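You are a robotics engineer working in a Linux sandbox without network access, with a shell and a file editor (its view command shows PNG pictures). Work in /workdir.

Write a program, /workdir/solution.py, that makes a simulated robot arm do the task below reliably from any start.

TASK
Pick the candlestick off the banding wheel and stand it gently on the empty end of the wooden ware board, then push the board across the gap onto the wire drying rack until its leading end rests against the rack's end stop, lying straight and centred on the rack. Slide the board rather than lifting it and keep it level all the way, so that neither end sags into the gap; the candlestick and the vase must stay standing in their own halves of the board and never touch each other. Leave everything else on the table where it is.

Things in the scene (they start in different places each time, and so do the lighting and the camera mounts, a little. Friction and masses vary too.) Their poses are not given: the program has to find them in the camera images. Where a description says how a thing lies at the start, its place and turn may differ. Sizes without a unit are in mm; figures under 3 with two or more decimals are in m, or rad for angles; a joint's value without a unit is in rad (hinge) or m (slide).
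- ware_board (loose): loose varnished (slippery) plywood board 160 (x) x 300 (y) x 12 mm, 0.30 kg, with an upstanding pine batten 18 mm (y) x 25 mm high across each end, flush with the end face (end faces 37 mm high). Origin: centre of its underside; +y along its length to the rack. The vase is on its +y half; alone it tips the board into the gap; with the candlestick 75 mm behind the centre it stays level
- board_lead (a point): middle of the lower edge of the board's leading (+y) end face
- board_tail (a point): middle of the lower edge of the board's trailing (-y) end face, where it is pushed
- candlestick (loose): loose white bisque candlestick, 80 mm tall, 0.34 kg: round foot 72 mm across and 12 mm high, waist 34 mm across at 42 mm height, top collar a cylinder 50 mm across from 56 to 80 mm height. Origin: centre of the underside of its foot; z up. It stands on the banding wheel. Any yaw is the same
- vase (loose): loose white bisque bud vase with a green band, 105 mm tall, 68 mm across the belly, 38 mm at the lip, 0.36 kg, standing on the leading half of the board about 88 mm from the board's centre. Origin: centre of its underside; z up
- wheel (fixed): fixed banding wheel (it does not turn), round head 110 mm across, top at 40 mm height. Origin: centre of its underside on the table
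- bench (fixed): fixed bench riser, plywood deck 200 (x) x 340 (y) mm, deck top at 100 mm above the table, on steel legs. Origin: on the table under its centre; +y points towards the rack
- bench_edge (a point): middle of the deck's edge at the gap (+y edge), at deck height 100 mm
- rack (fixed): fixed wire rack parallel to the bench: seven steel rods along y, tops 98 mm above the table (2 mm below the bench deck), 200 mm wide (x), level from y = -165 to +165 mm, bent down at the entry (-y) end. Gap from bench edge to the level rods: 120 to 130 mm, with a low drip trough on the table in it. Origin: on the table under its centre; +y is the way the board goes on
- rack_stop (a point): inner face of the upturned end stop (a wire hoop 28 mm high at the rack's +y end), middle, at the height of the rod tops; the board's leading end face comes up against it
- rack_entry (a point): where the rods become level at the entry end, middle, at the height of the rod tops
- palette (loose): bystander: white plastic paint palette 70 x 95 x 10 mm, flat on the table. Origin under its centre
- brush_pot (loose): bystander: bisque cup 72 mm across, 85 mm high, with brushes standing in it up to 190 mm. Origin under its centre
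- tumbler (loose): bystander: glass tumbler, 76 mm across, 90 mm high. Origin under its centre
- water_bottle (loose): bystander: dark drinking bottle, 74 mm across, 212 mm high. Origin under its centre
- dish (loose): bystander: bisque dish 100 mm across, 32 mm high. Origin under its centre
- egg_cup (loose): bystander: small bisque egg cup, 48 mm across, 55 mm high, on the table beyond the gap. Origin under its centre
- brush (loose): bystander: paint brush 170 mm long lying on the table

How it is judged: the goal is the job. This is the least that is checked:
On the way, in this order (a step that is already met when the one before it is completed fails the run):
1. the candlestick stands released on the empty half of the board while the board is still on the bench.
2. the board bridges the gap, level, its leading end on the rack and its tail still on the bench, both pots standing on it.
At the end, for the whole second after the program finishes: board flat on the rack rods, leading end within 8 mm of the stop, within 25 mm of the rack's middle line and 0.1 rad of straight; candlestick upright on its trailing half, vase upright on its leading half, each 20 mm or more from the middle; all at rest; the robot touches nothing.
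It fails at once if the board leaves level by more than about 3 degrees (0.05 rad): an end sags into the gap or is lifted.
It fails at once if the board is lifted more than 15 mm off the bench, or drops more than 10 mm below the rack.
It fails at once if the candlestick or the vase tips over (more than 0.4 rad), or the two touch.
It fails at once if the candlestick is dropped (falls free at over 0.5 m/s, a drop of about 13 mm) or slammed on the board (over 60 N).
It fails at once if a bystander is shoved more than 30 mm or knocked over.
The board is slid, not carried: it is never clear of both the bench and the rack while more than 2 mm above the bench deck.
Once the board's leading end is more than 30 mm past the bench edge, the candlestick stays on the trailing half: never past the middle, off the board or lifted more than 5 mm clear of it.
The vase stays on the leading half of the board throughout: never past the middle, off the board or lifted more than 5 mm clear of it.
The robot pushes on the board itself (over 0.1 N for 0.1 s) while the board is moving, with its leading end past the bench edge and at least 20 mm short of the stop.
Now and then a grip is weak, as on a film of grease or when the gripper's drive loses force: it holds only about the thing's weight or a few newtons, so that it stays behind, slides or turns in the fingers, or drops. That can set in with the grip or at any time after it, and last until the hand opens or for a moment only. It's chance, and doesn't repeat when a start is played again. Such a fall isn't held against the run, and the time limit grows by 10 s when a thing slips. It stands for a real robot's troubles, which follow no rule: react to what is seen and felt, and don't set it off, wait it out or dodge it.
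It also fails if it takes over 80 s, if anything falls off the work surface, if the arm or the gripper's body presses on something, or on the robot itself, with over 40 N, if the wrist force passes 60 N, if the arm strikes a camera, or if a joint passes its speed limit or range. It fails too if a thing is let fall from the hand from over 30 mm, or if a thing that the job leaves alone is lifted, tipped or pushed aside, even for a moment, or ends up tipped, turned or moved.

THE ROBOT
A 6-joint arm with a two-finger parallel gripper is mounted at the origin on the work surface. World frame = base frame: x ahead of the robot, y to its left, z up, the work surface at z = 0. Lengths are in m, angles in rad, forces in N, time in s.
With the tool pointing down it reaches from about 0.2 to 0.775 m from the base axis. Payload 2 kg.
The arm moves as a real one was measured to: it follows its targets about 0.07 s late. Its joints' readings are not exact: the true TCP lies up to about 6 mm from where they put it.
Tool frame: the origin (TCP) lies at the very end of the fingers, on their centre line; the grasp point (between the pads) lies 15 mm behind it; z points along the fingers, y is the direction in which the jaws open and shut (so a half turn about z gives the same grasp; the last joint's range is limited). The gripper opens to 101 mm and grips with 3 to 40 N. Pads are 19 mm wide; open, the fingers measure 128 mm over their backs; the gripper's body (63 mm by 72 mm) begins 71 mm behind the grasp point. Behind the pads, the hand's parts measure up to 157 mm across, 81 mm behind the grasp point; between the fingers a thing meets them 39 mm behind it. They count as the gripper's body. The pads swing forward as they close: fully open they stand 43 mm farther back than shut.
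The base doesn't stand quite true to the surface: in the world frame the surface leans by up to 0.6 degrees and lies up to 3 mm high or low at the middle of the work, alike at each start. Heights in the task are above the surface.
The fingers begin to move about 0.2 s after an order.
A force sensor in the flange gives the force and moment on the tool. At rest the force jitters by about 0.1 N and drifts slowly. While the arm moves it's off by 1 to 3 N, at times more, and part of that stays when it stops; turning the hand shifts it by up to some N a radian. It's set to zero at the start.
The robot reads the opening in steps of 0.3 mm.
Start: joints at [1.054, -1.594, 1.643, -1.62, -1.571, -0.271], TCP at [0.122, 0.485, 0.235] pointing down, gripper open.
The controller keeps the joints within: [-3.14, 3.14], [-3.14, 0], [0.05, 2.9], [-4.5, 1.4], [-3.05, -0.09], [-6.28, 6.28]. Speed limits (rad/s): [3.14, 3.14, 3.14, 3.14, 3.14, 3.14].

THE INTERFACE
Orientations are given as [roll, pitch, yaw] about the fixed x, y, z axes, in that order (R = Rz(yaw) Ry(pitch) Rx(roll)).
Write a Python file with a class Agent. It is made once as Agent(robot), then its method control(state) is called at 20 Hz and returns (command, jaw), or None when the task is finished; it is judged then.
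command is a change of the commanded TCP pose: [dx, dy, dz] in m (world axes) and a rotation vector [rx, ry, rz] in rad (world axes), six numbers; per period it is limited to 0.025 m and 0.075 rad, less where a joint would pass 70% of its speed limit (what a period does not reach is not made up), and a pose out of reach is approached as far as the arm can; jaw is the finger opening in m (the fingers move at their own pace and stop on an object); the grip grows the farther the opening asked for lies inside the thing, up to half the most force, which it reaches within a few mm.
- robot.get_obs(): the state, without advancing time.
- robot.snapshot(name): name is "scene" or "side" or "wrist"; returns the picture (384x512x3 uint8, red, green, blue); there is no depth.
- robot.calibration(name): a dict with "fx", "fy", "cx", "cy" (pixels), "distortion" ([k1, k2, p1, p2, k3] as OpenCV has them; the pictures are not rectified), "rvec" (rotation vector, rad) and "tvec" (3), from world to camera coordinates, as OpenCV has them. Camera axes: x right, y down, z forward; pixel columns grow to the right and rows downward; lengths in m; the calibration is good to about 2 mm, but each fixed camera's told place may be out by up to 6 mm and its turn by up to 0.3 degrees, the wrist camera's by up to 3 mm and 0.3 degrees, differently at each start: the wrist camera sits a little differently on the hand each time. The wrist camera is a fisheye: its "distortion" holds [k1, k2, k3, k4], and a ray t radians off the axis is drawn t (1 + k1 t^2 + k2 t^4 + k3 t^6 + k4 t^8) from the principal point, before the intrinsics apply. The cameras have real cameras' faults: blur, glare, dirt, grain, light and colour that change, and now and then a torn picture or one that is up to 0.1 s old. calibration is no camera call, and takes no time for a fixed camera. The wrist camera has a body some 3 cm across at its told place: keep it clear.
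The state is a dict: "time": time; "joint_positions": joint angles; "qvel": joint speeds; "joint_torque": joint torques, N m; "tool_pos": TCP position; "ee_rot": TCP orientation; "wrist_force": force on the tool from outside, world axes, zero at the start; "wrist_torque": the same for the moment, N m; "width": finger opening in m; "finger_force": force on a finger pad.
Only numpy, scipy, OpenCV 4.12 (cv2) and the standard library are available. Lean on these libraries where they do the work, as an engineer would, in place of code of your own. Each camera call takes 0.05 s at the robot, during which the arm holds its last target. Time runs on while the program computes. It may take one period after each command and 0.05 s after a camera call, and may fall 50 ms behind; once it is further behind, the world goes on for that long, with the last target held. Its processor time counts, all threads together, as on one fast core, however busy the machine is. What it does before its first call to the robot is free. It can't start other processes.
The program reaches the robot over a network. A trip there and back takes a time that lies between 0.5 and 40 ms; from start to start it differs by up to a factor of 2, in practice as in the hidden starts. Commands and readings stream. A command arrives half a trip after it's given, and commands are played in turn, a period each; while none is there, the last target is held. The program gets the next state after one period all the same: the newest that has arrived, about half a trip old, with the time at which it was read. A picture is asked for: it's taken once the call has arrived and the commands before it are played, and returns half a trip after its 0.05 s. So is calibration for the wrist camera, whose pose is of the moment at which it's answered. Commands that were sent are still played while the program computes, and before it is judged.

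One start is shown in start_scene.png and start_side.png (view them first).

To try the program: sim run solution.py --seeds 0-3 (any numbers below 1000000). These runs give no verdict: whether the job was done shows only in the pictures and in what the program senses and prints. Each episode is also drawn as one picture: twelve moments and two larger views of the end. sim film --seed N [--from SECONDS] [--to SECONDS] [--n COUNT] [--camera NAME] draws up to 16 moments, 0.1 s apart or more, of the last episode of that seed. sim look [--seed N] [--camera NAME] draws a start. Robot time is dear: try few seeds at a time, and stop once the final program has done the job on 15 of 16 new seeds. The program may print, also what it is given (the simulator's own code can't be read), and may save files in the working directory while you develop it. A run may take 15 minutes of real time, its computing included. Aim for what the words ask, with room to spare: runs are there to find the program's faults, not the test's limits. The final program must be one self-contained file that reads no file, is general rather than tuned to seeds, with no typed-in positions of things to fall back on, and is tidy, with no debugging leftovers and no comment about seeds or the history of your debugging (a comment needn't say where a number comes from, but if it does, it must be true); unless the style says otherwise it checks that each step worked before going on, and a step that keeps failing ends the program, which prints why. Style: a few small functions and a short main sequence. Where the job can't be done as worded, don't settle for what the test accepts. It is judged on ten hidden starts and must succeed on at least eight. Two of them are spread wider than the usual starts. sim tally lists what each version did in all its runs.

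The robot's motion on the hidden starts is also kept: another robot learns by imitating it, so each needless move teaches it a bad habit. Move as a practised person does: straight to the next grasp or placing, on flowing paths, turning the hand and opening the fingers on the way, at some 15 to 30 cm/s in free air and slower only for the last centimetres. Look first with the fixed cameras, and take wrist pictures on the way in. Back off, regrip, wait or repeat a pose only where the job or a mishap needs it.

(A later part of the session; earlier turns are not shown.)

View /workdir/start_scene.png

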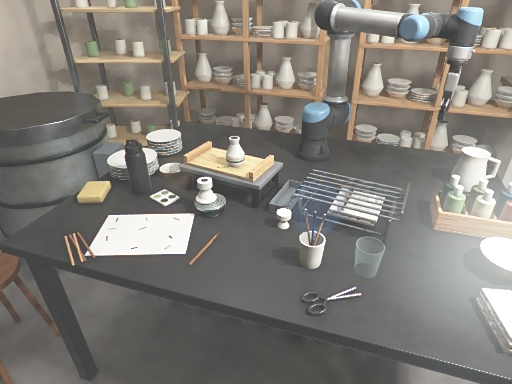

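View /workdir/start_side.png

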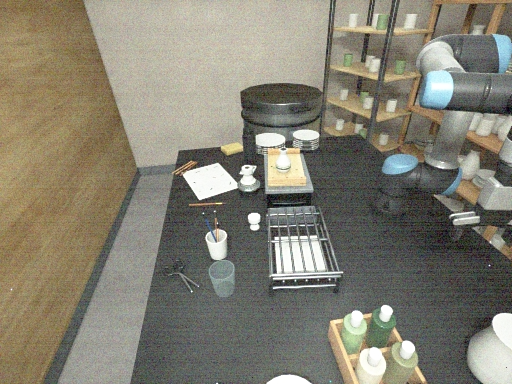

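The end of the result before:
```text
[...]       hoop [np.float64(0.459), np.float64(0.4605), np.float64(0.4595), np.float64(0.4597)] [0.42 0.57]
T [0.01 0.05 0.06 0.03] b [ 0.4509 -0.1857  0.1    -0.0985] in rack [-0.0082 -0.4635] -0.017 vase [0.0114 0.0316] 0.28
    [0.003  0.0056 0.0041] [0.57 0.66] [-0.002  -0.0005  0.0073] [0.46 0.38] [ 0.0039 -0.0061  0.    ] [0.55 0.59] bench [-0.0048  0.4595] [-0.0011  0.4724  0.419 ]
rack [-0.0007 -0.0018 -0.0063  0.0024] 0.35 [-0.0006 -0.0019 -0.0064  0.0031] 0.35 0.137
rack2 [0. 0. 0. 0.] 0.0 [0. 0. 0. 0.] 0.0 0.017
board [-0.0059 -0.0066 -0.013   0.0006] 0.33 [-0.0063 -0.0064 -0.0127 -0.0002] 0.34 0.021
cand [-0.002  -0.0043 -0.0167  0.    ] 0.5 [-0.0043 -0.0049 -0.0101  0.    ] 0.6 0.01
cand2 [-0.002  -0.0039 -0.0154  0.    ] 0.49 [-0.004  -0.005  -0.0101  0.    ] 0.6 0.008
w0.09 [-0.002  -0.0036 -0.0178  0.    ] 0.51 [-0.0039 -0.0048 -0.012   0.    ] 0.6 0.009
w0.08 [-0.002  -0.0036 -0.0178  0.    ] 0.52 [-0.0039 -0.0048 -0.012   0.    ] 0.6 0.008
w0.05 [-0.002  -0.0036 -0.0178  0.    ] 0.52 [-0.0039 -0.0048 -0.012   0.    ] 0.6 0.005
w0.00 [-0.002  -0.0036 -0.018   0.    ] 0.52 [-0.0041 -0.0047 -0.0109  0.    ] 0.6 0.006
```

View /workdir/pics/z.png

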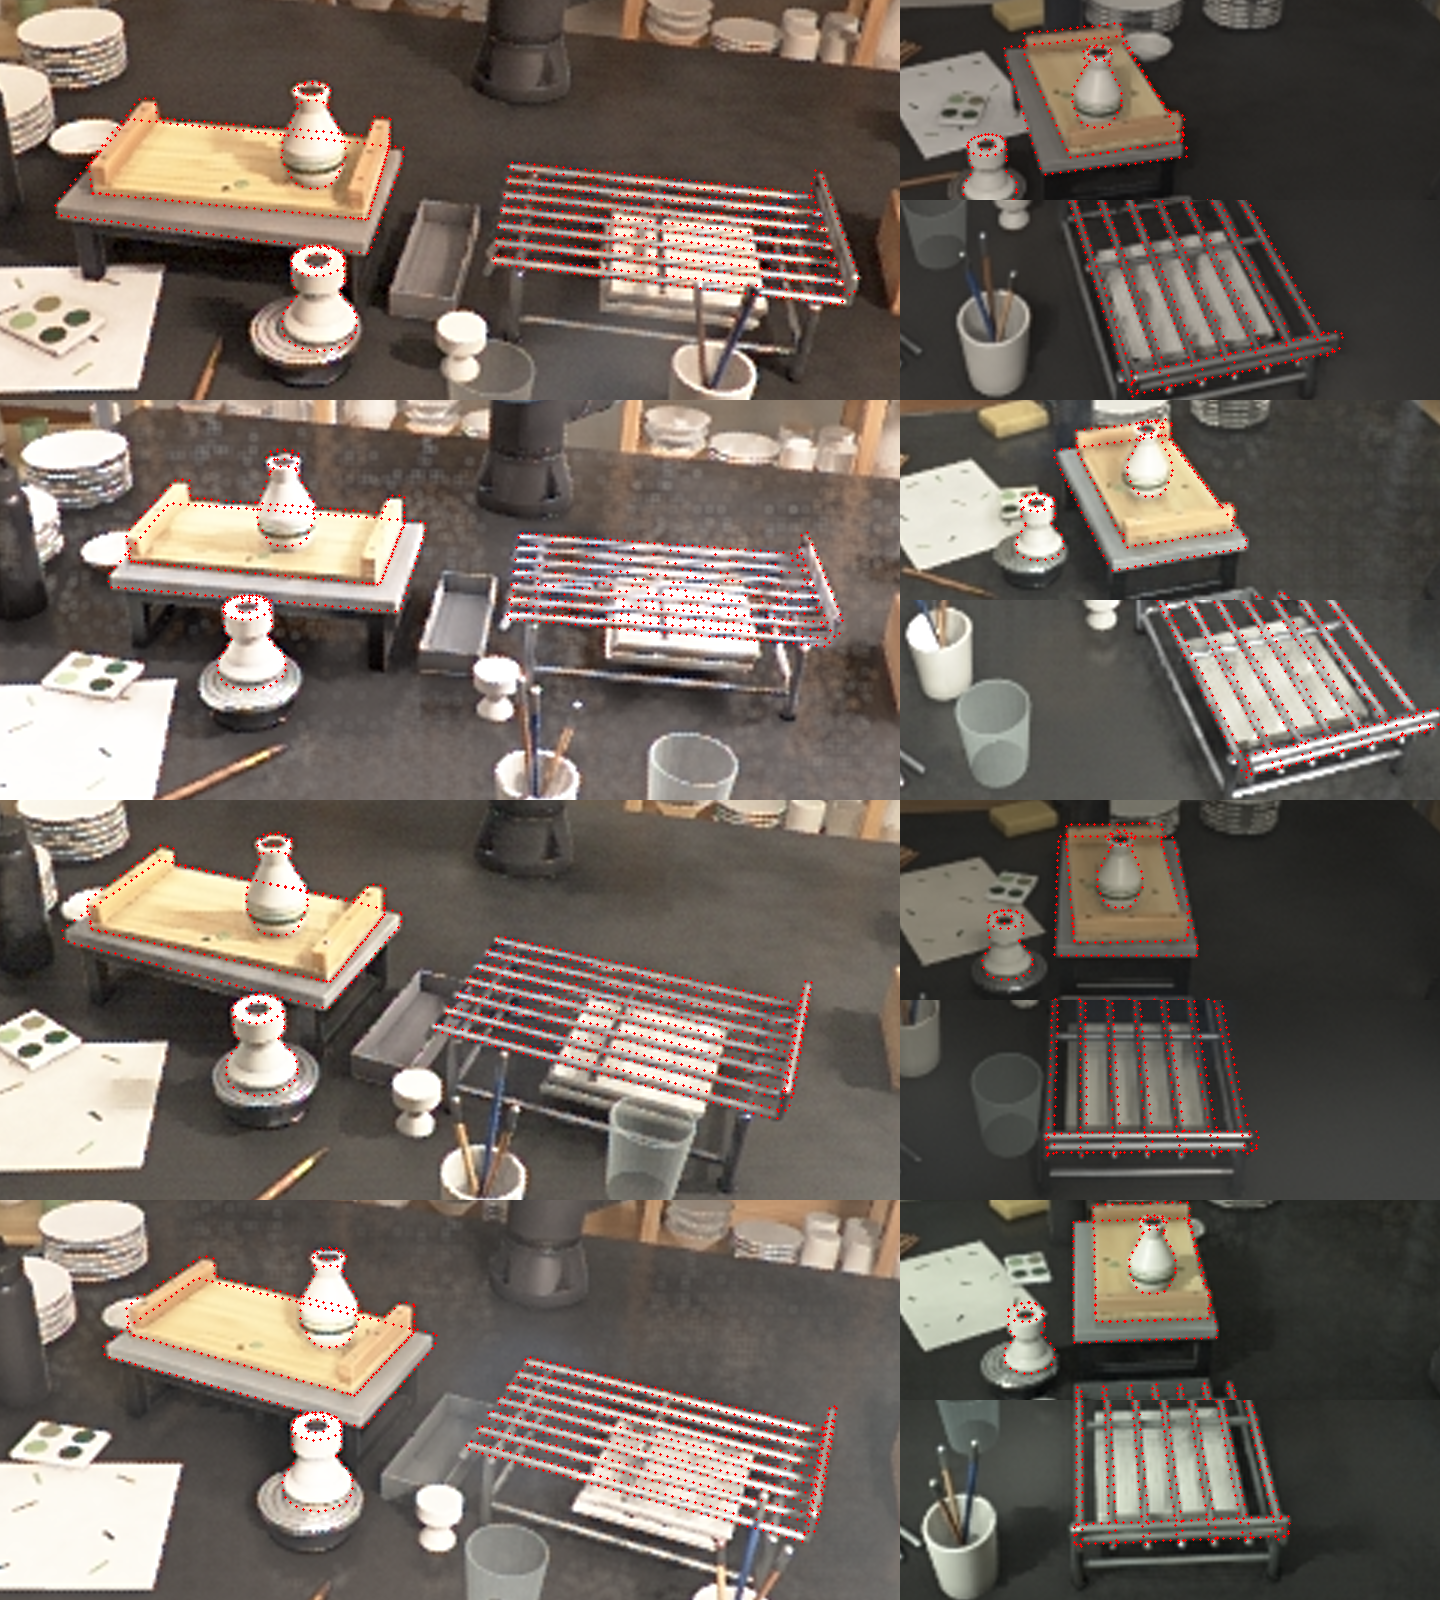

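```bash
cd /workdir; cat > solution.py <<'E'
"""Stand the candlestick on the ware board, then push the board across the gap onto the rack.

Things are found by laying their outlines on the edges in the pictures. A pose is [x, y, z, yaw].
The hand always points down; at yaw 0 its jaws open along x and its camera is on the +y side.
"""
import itertools

import cv2
import numpy as np
from scipy.interpolate import BPoly
from scipy.ndimage import map_coordinates
from scipy.spatial.transform import Rotation

cv2.setNumThreads(1)

PERIOD = 0.05
WHEEL_TOP, DECK, ROD_TOP = 0.040, 0.100, 0.098
BOARD_HALF, BOARD_THICK, RACK_STOP = 0.150, 0.012, 0.165
STICK_HEIGHT, COLLAR = 0.080, 0.050
JAW_OPEN, JAW_GRIP, JAW_PUSH = 0.078, 0.038, 0.090
GRIP_HEIGHT = 0.045     # TCP above the candlestick's foot, with the pads on its collar
PUSH_HEIGHT = -0.014    # TCP above the board's underside; the spread fingers end 30 mm higher
PAD_HALF = 0.0095
UP = np.array([0, 0, 1.0, 0])


class Failure(Exception):
    """A step that cannot be made to work."""


# ---------------------------------------------------------------- shapes

def box(x, y, z):
    return np.array(list(itertools.product(x, y, z)))


def lathe(*rings):
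    a = np.linspace(0, 2 * np.pi, 32, endpoint=False)
    return np.vstack([np.c_[r * np.cos(a), r * np.sin(a), z + 0 * a] for r, z in rings])


# A model is a list of outlines: (convex parts, picture layer, 1 if it is lighter inside, else -1).
BOARD = [([box((-.08, .08), (-.15, .15), (0, .012)), box((-.08, .08), (-.15, -.132), (0, .037)),
           box((-.08, .08), (.132, .15), (0, .037))], "wood", 1)]
BENCH = [([box((-.1, .1), (-.17, .17), (-.015, 0))], "grey", 1)]
RACK = [([box((x - .003, x + .003), (-.165, .165), (-.007, -.001)) for x in .032 * np.arange(-3, 4)]
         + [box((-.1, .1), (.166, .172), (z - .003, z + .003)) for z in (.009, .024)], "grey", 1)]
STICK = [([lathe((.036, 0), (.036, .012), (.017, .042)),
           lathe((.017, .042), (.025, .056), (.025, .08))], "grey", 1),
         ([lathe((.025, .08))], "grey", 1),
         ([lathe((.012, .08))], "grey", -1)]
BELLY = lathe((.024, 0), (.034, .025), (.033, .045), (.015, .085))
VASE = [([BELLY, lathe((.015, .085), (.019, .105))], "grey", 1),
        ([BELLY], "wood", -1),
        ([lathe((.014, .105))], "grey", -1)]


def turn(yaw):
    c, s = np.cos(yaw), np.sin(yaw)
    return np.array([[c, -s, 0], [s, c, 0], [0, 0, 1]])


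def to_world(pose, points):
    return np.asarray(points) @ turn(pose[3]).T + pose[:3]


def at(frame, x=0.0, y=0.0, z=0.0, yaw=0.0):
    """World pose of a pose given in a frame."""
    return np.r_[to_world(frame, (x, y, z)), frame[3] + yaw]


def within(frame, pose):
    """A world pose as seen from a frame."""
    return np.r_[(pose - frame)[:3] @ turn(frame[3]), pose[3] - frame[3]]


# ---------------------------------------------------------------- seeing

class View:
    """A picture, as a 'grey' and a 'wood' layer, with the camera that took it."""

    def __init__(self, image, camera):
        self.camera = camera
        self.rot = Rotation.from_rotvec(camera["rvec"]).as_matrix()
        rgb = cv2.GaussianBlur(image.astype(np.float32), (0, 0), 0.7) + 1
        middle = rgb[100::3, 100:-100:3].reshape(-1, 3)
        light = middle[middle[:, 2] >= np.percentile(middle[:, 2], 90)]
        tint = float(np.median((light[:, 0] + light[:, 1]) / light[:, 2]))
        red, green, blue = cv2.split(rgb / np.median(light[:, 1]))
        self.layers = {"grey": (red + green + blue) / 3,
                       "wood": np.clip(1.5 * (red + green - tint * blue), 0, 1)}

    def project(self, points):
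        c, k = self.camera, np.asarray(self.camera["distortion"], float)
        lens = np.array([[c["fx"], 0, c["cx"]], [0, c["fy"], c["cy"]], [0, 0, 1]])
        project = cv2.fisheye.projectPoints if len(k) == 4 else cv2.projectPoints
        uv = project(np.array(points).reshape(-1, 1, 3), c["rvec"], c["tvec"], lens, k)[0]
        return uv.reshape(*points.shape[:-1], 2)

    def sample(self, layer, uv):
        return cv2.remap(self.layers[layer], uv.astype(np.float32), None, cv2.INTER_LINEAR,
                         borderMode=cv2.BORDER_REPLICATE)


def outline(view, parts):
    """Points on the outline of a union of convex parts, and its outward normals in the picture."""
    solid = np.zeros(view.layers["grey"].shape, np.uint8)
    points, normals = [], []
    for part in parts:
        uv = view.project(part)
        hull = cv2.convexHull(uv.astype(np.float32), returnPoints=False).ravel()
        cv2.fillConvexPoly(solid, np.round(uv[hull] * 16).astype(np.int32), 1, shift=4)
        hull = np.append(hull, hull[0])
        sides = np.diff(uv[hull], axis=0)
        lengths = np.linalg.norm(sides, axis=1) + 1e-9
        ends = np.append(0, np.cumsum(lengths))
        along = np.arange(0.5, ends[-1], 2.5)
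        points.append(np.stack([np.interp(along, ends, c) for c in part[hull].T], 1))
        normals.append((sides[:, ::-1] * (1, -1) / lengths[:, None])[np.searchsorted(ends, along) - 1])
    points, normals = np.vstack(points), np.vstack(normals)
    u, v = (view.project(points) + 1.5 * normals).T
    free = map_coordinates(solid, [v, u], order=0, cval=1) == 0
    return points[free], normals[free]


def fit(views, model, pose, spread, counts=(7, 7, 7, 7)):
    """Shift a pose by up to about spread, so that the model's outline lies on the pictures' edges.

    Returns the pose and its support, from 0 (no edges there) to 1 (strong edges all round)."""
    reach = np.arange(-128, 129) / 4
    edges, motion = [], []
    for view, (parts, layer, sign) in itertools.product(views, model):
        points, normals = outline(view, [to_world(pose, part) for part in parts])
        if not len(points):
            return pose, 0.0
        uv = view.project(points)
        across = view.sample(layer, uv[:, None] + reach[:, None] * normals[:, None])
        step = (sign * (np.roll(across, 3, 1) - np.roll(across, -3, 1))).clip(0)
        edges.append(step / (step + 0.15))
        moves = [*np.eye(3), np.cross((0, 0, 1), points - pose[:3])]
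        motion.append([((view.project(points + 1e-4 * m) - uv) * normals).sum(1) / 1e-4 for m in moves])
    edges, motion = np.vstack(edges), np.hstack(motion).astype(np.float32)
    rows = np.arange(len(edges)) * len(reach) + 128
    shift, spread = np.zeros(4), np.array(spread)
    for _ in range(5):
        trials = itertools.product(*[np.linspace(-s, s, n if s else 1) for s, n in zip(spread, counts)])
        shifts = (shift + list(trials)).astype(np.float32)
        pitch = 2 * spread / (np.array(counts) - 1)
        blurred = cv2.GaussianBlur(edges, (0, 1), 2 * (np.abs(motion).mean(1) * pitch).max() + 0.1)
        columns = np.rint(4 * shifts @ motion).clip(-125, 125).astype(np.int32)
        support = blurred.ravel()[rows + columns].mean(1)
        shift, spread, counts = shifts[support.argmax()], 1.2 * pitch, (5, 5, 5, 5)
    return pose + shift, float(support.max())


def best_fit(views, model, guesses, spread):
    return max((fit(views, model, guess, spread) for guess in guesses), key=lambda found: found[1])[0]


def locate(views, model, guess, spread):
    """Fit a model in each view on its own; each counts most across its line of sight."""
    poses, supports = zip(*[fit([view], model, guess, spread) for view in views])
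    sights = [(v.project(guess[:3] + 1e-3 * np.eye(3)[:2]) - v.project(guess[:3])).T for v in views]
    xy = np.linalg.lstsq(np.vstack(sights), np.hstack([s @ p[:2] for s, p in zip(sights, poses)]))[0]
    return np.r_[xy, np.mean(poses, 0)[2:]], np.mean(supports)


def grid(half_x, half_y, step, centre=np.zeros(4)):
    """Points of a level grid, indexed [x, y]."""
    xs, ys = (step * np.arange(-round(h / step), round(h / step) + 1) for h in (half_x, half_y))
    x, y = np.meshgrid(xs, ys, indexing="ij")
    return to_world(centre, np.dstack([x, y, 0 * x]))


def peaks(match, count, radius):
    """Indices of the highest peaks of a map that lie at least radius cells apart."""
    for _ in range(count):
        j, i = cv2.minMaxLoc(match)[3]
        cv2.circle(match, (j, i), radius, float(match.min()), -1)
        yield i, j


def find_board(views):
    """Search all that the arm can reach ahead for a wood-coloured rectangle at bench height."""
    step, yaws = 0.008, np.arange(-0.7, 0.71, 0.1)
    points = grid(0.35, 0.65, step, np.array([0.5, 0, DECK + BOARD_THICK, 0]))
    plan = sum(view.sample("wood", view.project(points)) for view in views)
    matches = []
    for yaw in yaws:
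        x, y, _ = np.abs(grid(0.22, 0.22, step) @ turn(yaw)).transpose(2, 0, 1)
        inner, outer = (x < 0.08) & (y < BOARD_HALF), (x < 0.11) & (y < BOARD_HALF + 0.04)
        matches.append(cv2.filter2D(plan, -1, inner / inner.sum() - outer / outer.sum()))
    best_yaw = yaws[np.argmax(matches, 0)]
    guesses = [np.r_[points[i][:2], DECK, best_yaw[i]] for i in peaks(np.max(matches, 0), 3, 12)]
    guess = best_fit(views, BOARD, guesses, (0.03, 0.04, 0, 0.15))
    return locate(views, BOARD, guess, (0.018, 0.018, 0, 0.05))


def find_rack(views, board):
    """The bench is under the board, and the rack is parallel to it beyond the gap."""
    bench, _ = fit(views, BENCH, board, (0.04, 0.04, 0, 0.2), (11, 11, 11, 11))
    bench, _ = fit(views, BENCH, bench, (0.01, 0.01, 0, 0.04))
    guess, _ = fit(views, RACK, at(bench, 0, 0.46, ROD_TOP - DECK), (0.06, 0.01, 0, 0.02), (31, 3, 3, 3))
    return locate(views, RACK, guess, (0.006, 0.008, 0, 0.015))


def find_vase(views, board):
    guesses = [at(board, x, y, BOARD_THICK) for x in (-0.03, 0, 0.03) for y in (0.035, 0.065, 0.095)]
    return fit(views, VASE, best_fit(views, VASE, guesses, (0.016, 0.016, 0, 0)), (0.008, 0.008, 0, 0))


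def find_stick(views, centre, radius, rise=0.0, count=5):
    """Search about a place for the candlestick's white top with its dark socket."""
    step = 0.004
    points = grid(radius, radius, step, centre + STICK_HEIGHT * UP)
    ring = np.abs(np.linalg.norm(grid(0.02, 0.02, step), axis=2) - 0.018) < step / 2
    plans = [view.sample("grey", view.project(points)) for view in views]
    contrasts = [cv2.erode(plan, ring.astype(np.uint8)) - cv2.blur(plan, (3, 3)) for plan in plans]
    match = cv2.blur(sum(cv2.dilate(c.clip(0), np.ones((5, 5))) ** 0.5 for c in contrasts), (5, 5))
    guesses = [np.r_[points[i][:2], centre[2:]] for i in peaks(match, count, 8)]
    guess = best_fit(views, STICK, guesses, (0.01, 0.01, rise, 0))
    guess, _ = fit(views, STICK, guess, (0.004, 0.004, rise / 2, 0))
    return locate(views, STICK, guess, (0.004, 0.004, rise / 4, 0))


# ---------------------------------------------------------------- moving

def curve(*poses):
    """Poses along the Bezier curve with these control poses."""
    return BPoly(np.array(poses)[:, None], [0, 1])(np.linspace(0, 1, 200))


class Arm:
    """The robot's senses and motions. The motions are generators of (command, jaw)."""

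    def __init__(self, robot):
        self.robot, self.state = robot, robot.get_obs()
        self.cameras = {name: dict(robot.calibration(name)) for name in ("scene", "side", "wrist")}
        self.home = self.hand(self.state)
        self.pose, self.speed, self.jaw = self.home.copy(), 0.0, JAW_OPEN

    @staticmethod
    def hand(state):
        return np.r_[state["tool_pos"], state["ee_rot"][2] - np.pi / 2]

    def look(self, *names):
        return [View(self.robot.snapshot(name), self.cameras[name]) for name in names]

    def wrist_view(self):
        """A wrist picture in the frame of the hand, and the hand's pose when it was taken."""
        before, image, after = self.state, self.robot.snapshot("wrist"), self.robot.get_obs()
        share = np.interp(after["time"] - PERIOD, [before["time"], after["time"]], [0, 1])
        camera = self.cameras["wrist"]
        rot = Rotation.from_rotvec(camera["rvec"])
        mounted = dict(camera, rvec=(rot * Rotation.from_euler("z", self.home[3])).as_rotvec(),
                       tvec=camera["tvec"] + rot.apply(self.home[:3]))
        return View(image, mounted), (1 - share) * self.hand(before) + share * self.hand(after)

    def step(self, pose):
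        move, self.pose = pose - self.pose, pose
        self.speed = np.linalg.norm(move[:3]) / PERIOD
        return [*move[:3], 0.0, 0.0, move[3]], self.jaw

    def follow(self, path, speed, end_speed=0.0, accel=0.6, until=lambda: False):
        """Run along a path, from the present speed to end_speed. True if until() ended it early."""
        s = np.append(0, np.cumsum(np.linalg.norm(np.diff(path[:, :3], axis=0), axis=1) + 1e-9))
        v = np.minimum(np.sqrt(self.speed ** 2 + 2 * accel * s),
                       np.sqrt(end_speed ** 2 + 2 * accel * (s[-1] - s))).clip(max=speed)
        t = np.append(0, np.cumsum(2 * np.diff(s) / (v[1:] + v[:-1])))
        for now in np.linspace(0, t[-1], int(np.ceil(t[-1] / PERIOD)) + 1)[1:]:
            yield self.step(np.array([np.interp(now, t, c) for c in path.T]))
            if until():
                return True
        self.speed = end_speed
        return False

    def glide(self, poses, *args, **kwargs):
        return self.follow(curve(self.pose, *poses), *args, **kwargs)

    def wait(self, until, seconds):
        for _ in range(round(seconds / PERIOD)):
            yield self.step(self.pose)
            if until():
                return True
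        return False

    def feel(self, direction, distance, speed, force):
        """Creep on until the force against the motion has risen by so much. True if it has."""
        felt = []

        def touched():
            felt.append(-self.state["wrist_force"] @ direction[:3])
            return len(felt) > 2 and felt[-1] - np.median(felt[:-1]) > force

        return self.glide([self.pose + distance * direction], speed, speed, until=touched)


# ---------------------------------------------------------------- the job

def survey(arm):
    """Poses of board, rack, vase and candlestick, from the fixed cameras."""
    for _ in range(4):
        views = arm.look("scene", "side")
        board, support = find_board(views)
        if support < 0.35:
            continue
        for view in views:  # take out the cameras' disagreement at the board
            seen, _ = fit([view], BOARD, board, (0.015, 0.015, 0, 0.03))
            view.camera["tvec"] = view.camera["tvec"] + view.rot @ (seen - board)[:3]
        found = [find_rack(views, board), find_vase(views, board),
                 find_stick(views, at(board, z=WHEEL_TOP - DECK), 0.34)]
        print('survey',board,support,found)
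        if all(support > least for (_, support), least in zip(found, (0.22, 0.22, 0.33))):
            return board, *(pose for pose, _ in found)
    raise Failure("the fixed cameras do not show the board, rack, vase and candlestick")


def sight_stick(arm, expected, radius=0.05):
    """The candlestick's pose in the hand's frame, or None, and the hand's pose."""
    for _ in range(2):
        view, hand = arm.wrist_view()
        stick, support = find_stick([view], expected(hand), radius, rise=0.015, count=1)
        print('sight',arm.state['time'],stick,support,at(hand,*stick))
        if support > 0.33:
            return stick, hand
    return None, hand


def pick(arm, stick, yaw):
    """Swoop onto the candlestick and grip its collar. Returns its pose as the hand finds it."""
    grip = np.r_[stick[:2], stick[2] + GRIP_HEIGHT, yaw]
    high = max(arm.pose[2] - grip[2], 0.15)
    yield from arm.glide([at(grip, 0, 0.1, high), at(grip, z=high), at(grip, z=0.07)], 0.3, 0.1)
    seen, hand = sight_stick(arm, lambda hand: within(hand, stick))
    stick = at(hand, *seen[:3])
    grip = np.r_[stick[:2], stick[2] + GRIP_HEIGHT, yaw]
    yield from arm.glide([arm.pose - 0.015 * UP, at(grip, z=0.04), grip], 0.15, accel=0.4)
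    arm.jaw = JAW_GRIP
    yield from arm.wait(lambda: False, 0.15)
    seen, hand = sight_stick(arm, lambda hand: within(hand, stick))
    yield from arm.wait(lambda: arm.state["finger_force"] > 15, 1.0)
    return at(hand, *seen[:3])


def place(arm, spot, held):
    rest = at(spot, *-held[:3] * (0, 1, 1))
    start = within(rest, arm.pose)
    lane = min(0.0, -0.08 - 0)
    yield from arm.glide([at(rest, start[0], start[1], 0.05), at(rest, start[0], start[1], 0.05), at(rest, start[0], -0.03, 0.03),
                          at(rest, start[0] / 3, -0.01, 0.04), at(rest, z=0.045), at(rest, z=0.02)], 0.22, 0.06)
    seen, hand = sight_stick(arm, lambda hand: held)
    yield from arm.glide([at(rest, z=0.005)], 0.06, 0.012, accel=0.3)
    touched = yield from arm.feel(-UP, 0.02, 0.012, 2.0)
    print('touch',touched,arm.state['time'],within(rest,arm.hand(arm.state)))
    arm.jaw = JAW_PUSH
    yield from arm.wait(lambda: arm.state["width"] > COLLAR + 0.012, 1.5)
    return arm.hand(arm.state)[2] + seen[2]


def push(arm, board, rack):
    def behind(pose, gap=0.0):
        return at(pose, 0, -BOARD_HALF - PAD_HALF - gap, PUSH_HEIGHT)

    start = behind(board, 0.012)
    over = np.r_[behind(board, 0.035)[:2], arm.pose[2] + 0.01, board[3]]
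    yield from arm.glide([over, over, behind(board, 0.035), start], 0.18, 0.03)
    seen, hand = sight_stick(arm, lambda hand: np.array([0, .1, .026, 0]))
    yield from arm.glide([behind(board, -0.006)], 0.03, 0.03)
    goal = at(rack, 0, RACK_STOP - BOARD_HALF - 0.012)
    a = at(board, 0, 0.006)
    L = within(a, goal)[1]
    path = curve(a, at(a, 0, L / 3), at(goal, 0, -L / 2), at(goal, 0, -L / 4), goal)
    d = np.gradient(path[:, :2], axis=0)
    path[:, 3] = np.arctan2(-d[:, 0], d[:, 1])
    yield from arm.follow(np.array([behind(p) for p in path]), 0.13, 0.012, accel=0.2)
    ahead = at(rack, y=1) - rack
    touched = yield from arm.feel(ahead, 0.035, 0.012, 4.0)
    print('stop',touched,arm.state['time'],within(behind(goal),arm.hand(arm.state)))
    yield from arm.glide([at(arm.pose, 0, -0.025), at(arm.pose, 0, -0.03, 0.07)], 0.2)
    views = arm.look("scene", "side")
    end, s = locate(views, BOARD, at(goal, 0, .012) * (1, 1, 0, 1) + ROD_TOP * UP, (0.02, 0.02, 0, 0.1))
    print('end', end, s)


def job(arm):
    board, rack, vase, stick = survey(arm)
    seen = yield from pick(arm, stick, board[3])
    offset = (seen - stick) * (1, 1, 1, 0)
    board, rack, vase = board + offset, rack + offset, vase + offset
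    x, y = within(board, vase)[:2]
    spot = at(board, 0, -np.clip(1.06 * y, 0.06, 0.082), BOARD_THICK)
    top = yield from place(arm, spot, within(arm.pose, seen))
    lift = top - BOARD_THICK - board[2]
    yield from push(arm, board + lift * UP, rack + lift * UP)


class Agent:
    def __init__(self, robot):
        self.arm = Arm(robot)
        self.steps = job(self.arm)

    def control(self, state):
        self.arm.state = state
        try:
            return next(self.steps, None)
        except Failure as why:
            print("Stopped:", why)
            return None
E
cat > dev/logtail.py <<'E'


import pickle as _p, os as _os, time as _t
np.set_printoptions(precision=4, suppress=True, linewidth=220)
_Agent = Agent
class _R:
    def __init__(s, r): s.r=r; s.pics=[]
    def get_obs(s): return s.r.get_obs()
    def calibration(s,n): return s.r.calibration(n)
    def snapshot(s,n):
        im=s.r.snapshot(n); s.pics.append((n,im,s.r.get_obs())); return im
class Agent(_Agent):
    def __init__(s, robot):
        s.R=_R(robot); s.log=[]; super().__init__(s.R); s.cal={k:dict(v) for k,v in s.arm.cameras.items()}
    def control(s, st):
        t=_t.process_time()
        try: o=super().control(st)
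        except Exception:
            import traceback; print(traceback.format_exc()); o=None
        s.log.append((st,s.arm.pose.copy(),s.arm.jaw,_t.process_time()-t))
        if o is None:
            f='/workdir/data/r_%d.pkl'%int(abs(s.cal['scene']['tvec'][0])*1e6)
            _p.dump((s.log,s.R.pics,s.cal),open(f,'wb')); print(f)
        return o
E
cat > dev/t3.py <<'E'
import os; os.environ['OPENBLAS_NUM_THREADS']='1'
import sys,pickle,glob,time; sys.path.insert(0,'.')
from solution import *
np.set_printoptions(precision=4,suppress=True,linewidth=250)
class Rb:
    def __init__(s,d): s.d=d
    def get_obs(s): return s.d['st']
    def calibration(s,n): return s.d[n+'_cal']
    def snapshot(s,n): return s.d[n][0]
for f in sorted(glob.glob('data/p*.pkl')):
    a=Arm(Rb(pickle.load(open(f,'rb'))));t=time.process_time()
    b,r,v,c=survey(a);print('   ',round(time.process_time()-t,2),within(b,v))
E
python dev/t3.py
```

```text
survey [ 0.4659 -0.2563  0.1    -0.2126] 0.6064817011356354 [(array([ 0.5396,  0.2148,  0.098 , -0.1624]), np.float64(0.3572205454111099)), (array([ 0.4695, -0.2122,  0.112 , -0.2126]), 0.3719719350337982), (array([ 0.6289, -0.2544,  0.04  , -0.2126]), np.float64(0.5283471643924713))]
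    0.29 [-0.0058  0.0439  0.012   0.    ]
survey [ 0.5273 -0.1746  0.1     0.1572] 0.6126491129398346 [(array([0.4583, 0.2641, 0.098 , 0.1698]), np.float64(0.49426400661468506)), (array([ 0.5363, -0.1182,  0.112 ,  0.1572]), 0.3865736722946167), (array([ 0.7055, -0.0941,  0.04  ,  0.1572]), np.float64(0.544649600982666))]
    0.28 [0.0177 0.0543 0.012  0.    ]
survey [ 0.4468 -0.1671  0.1    -0.1288] 0.5985516607761383 [(array([ 0.5133,  0.2792,  0.098 , -0.1393]), np.float64(0.3699260503053665)), (array([ 0.458 , -0.1261,  0.112 , -0.1288]), 0.38583582639694214), (array([ 0.6228, -0.1104,  0.04  , -0.1288]), np.float64(0.5655568540096283))]
    0.28 [0.0059 0.0421 0.012  0.    ]
survey [ 0.5041 -0.1637  0.1    -0.0266] 0.5148605406284332 [(array([ 0.533 ,  0.281 ,  0.098 , -0.0749]), np.float64(0.3944540172815323)), (array([ 0.5008, -0.0853,  0.112 , -0.0266]), 0.3649367094039917), (array([ 0.6971, -0.1428,  0.04  , -0.0266]), np.float64(0.39967130869627))]
    0.25 [-0.0054  0.0783  0.012   0.    ]
survey [ 0.4148 -0.2558  0.1    -0.156 ] 0.6375720798969269 [(array([ 0.4826,  0.1877,  0.098 , -0.1438]), np.float64(0.35130642354488373)), (array([ 0.4243, -0.189 ,  0.112 , -0.156 ]), 0.3953438401222229), (array([ 0.6179, -0.1429,  0.04  , -0.156 ]), np.float64(0.5827977955341339))]
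    0.22 [-0.001   0.0674  0.012   0.    ]
survey [ 0.5122 -0.2865  0.1     0.0866] 0.6124284565448761 [(array([0.4951, 0.1693, 0.098 , 0.0329]), np.float64(0.33661311864852905)), (array([ 0.5018, -0.2209,  0.112 ,  0.0866]), 0.4199138879776001), (array([ 0.6848, -0.1307,  0.04  ,  0.0866]), np.float64(0.5048923045396805))]
    0.25 [-0.0047  0.0662  0.012   0.    ]
survey [ 0.4483 -0.2559  0.1     0.0022] 0.5721059441566467 [(array([ 0.4874,  0.1905,  0.098 , -0.0213]), np.float64(0.3893846422433853)), (array([ 0.4185, -0.175 ,  0.112 ,  0.0022]), 0.35879552364349365), (array([ 0.6507, -0.2559,  0.04  ,  0.0022]), np.float64(0.5079751163721085))]
    0.33 [-0.0297  0.0809  0.012   0.    ]
survey [ 0.4619 -0.2305  0.1    -0.0877] 0.5961044728755951 [(array([ 0.5089,  0.2318,  0.098 , -0.0873]), np.float64(0.3429586738348007)), (array([ 0.4753, -0.1702,  0.112 , -0.0877]), 0.3878054618835449), (array([ 0.6368, -0.2139,  0.04  , -0.0877]), np.float64(0.5010906904935837))]
    0.34 [0.0081 0.0612 0.012  0.    ]
survey [ 0.5457 -0.2104  0.1     0.1478] 0.6021281182765961 [(array([0.5111, 0.2442, 0.098 , 0.1102]), np.float64(0.39043667912483215)), (array([ 0.5579, -0.1256,  0.112 ,  0.1478]), 0.4097142517566681), (array([ 0.7122, -0.0639,  0.04  ,  0.1478]), np.float64(0.5523951947689056))]
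    0.34 [0.0246 0.0821 0.012  0.    ]
survey [ 0.4414 -0.2416  0.1     0.0899] 0.5258885324001312 [(array([0.4072, 0.2188, 0.098 , 0.106 ]), np.float64(0.3826412856578827)), (array([ 0.4542, -0.214 ,  0.112 ,  0.0899]), 0.372718870639801), (array([ 0.6228, -0.1954,  0.04  ,  0.0899]), np.float64(0.5405771434307098))]
    0.35 [0.0153 0.0264 0.012  0.    ]
survey [ 0.4953 -0.2452  0.1    -0.0702] 0.6094222962856293 [(array([ 0.5457,  0.1969,  0.098 , -0.1099]), np.float64(0.325117826461792)), (array([ 0.5075, -0.1913,  0.112 , -0.0702]), 0.3715260624885559), (array([ 0.6809, -0.1426,  0.04  , -0.0702]), np.float64(0.5136212408542633))]
    0.36 [0.0084 0.0546 0.012  0.    ]
survey [ 0.461  -0.2422  0.1    -0.1168] 0.6151724457740784 [(array([ 0.521 ,  0.2101,  0.098 , -0.1112]), np.float64(0.4227849543094635)), (array([ 0.4649, -0.167 ,  0.112 , -0.1168]), 0.43083277344703674), (array([ 0.6549, -0.1092,  0.04  , -0.1168]), np.float64(0.5212312936782837))]
    0.36 [-0.0049  0.0752  0.012   0.    ]
survey [ 0.4264 -0.2812  0.1    -0.1302] 0.6074823141098022 [(array([ 0.4939,  0.1816,  0.098 , -0.1661]), np.float64(0.3786361664533615)), (array([ 0.429 , -0.2255,  0.112 , -0.1302]), 0.42642712593078613), (array([ 0.6136, -0.2709,  0.04  , -0.1302]), np.float64(0.5842724442481995))]
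    0.36 [-0.0047  0.0556  0.012   0.    ]
survey [ 0.4509 -0.1857  0.1    -0.0985] 0.6175056099891663 [(array([ 0.4966,  0.2757,  0.098 , -0.0809]), np.float64(0.4337056130170822)), (array([ 0.4653, -0.1535,  0.112 , -0.0985]), 0.4146845042705536), (array([ 0.6516, -0.0638,  0.04  , -0.0985]), np.float64(0.5659865438938141))]
    0.26 [0.0112 0.0334 0.012  0.    ]
```

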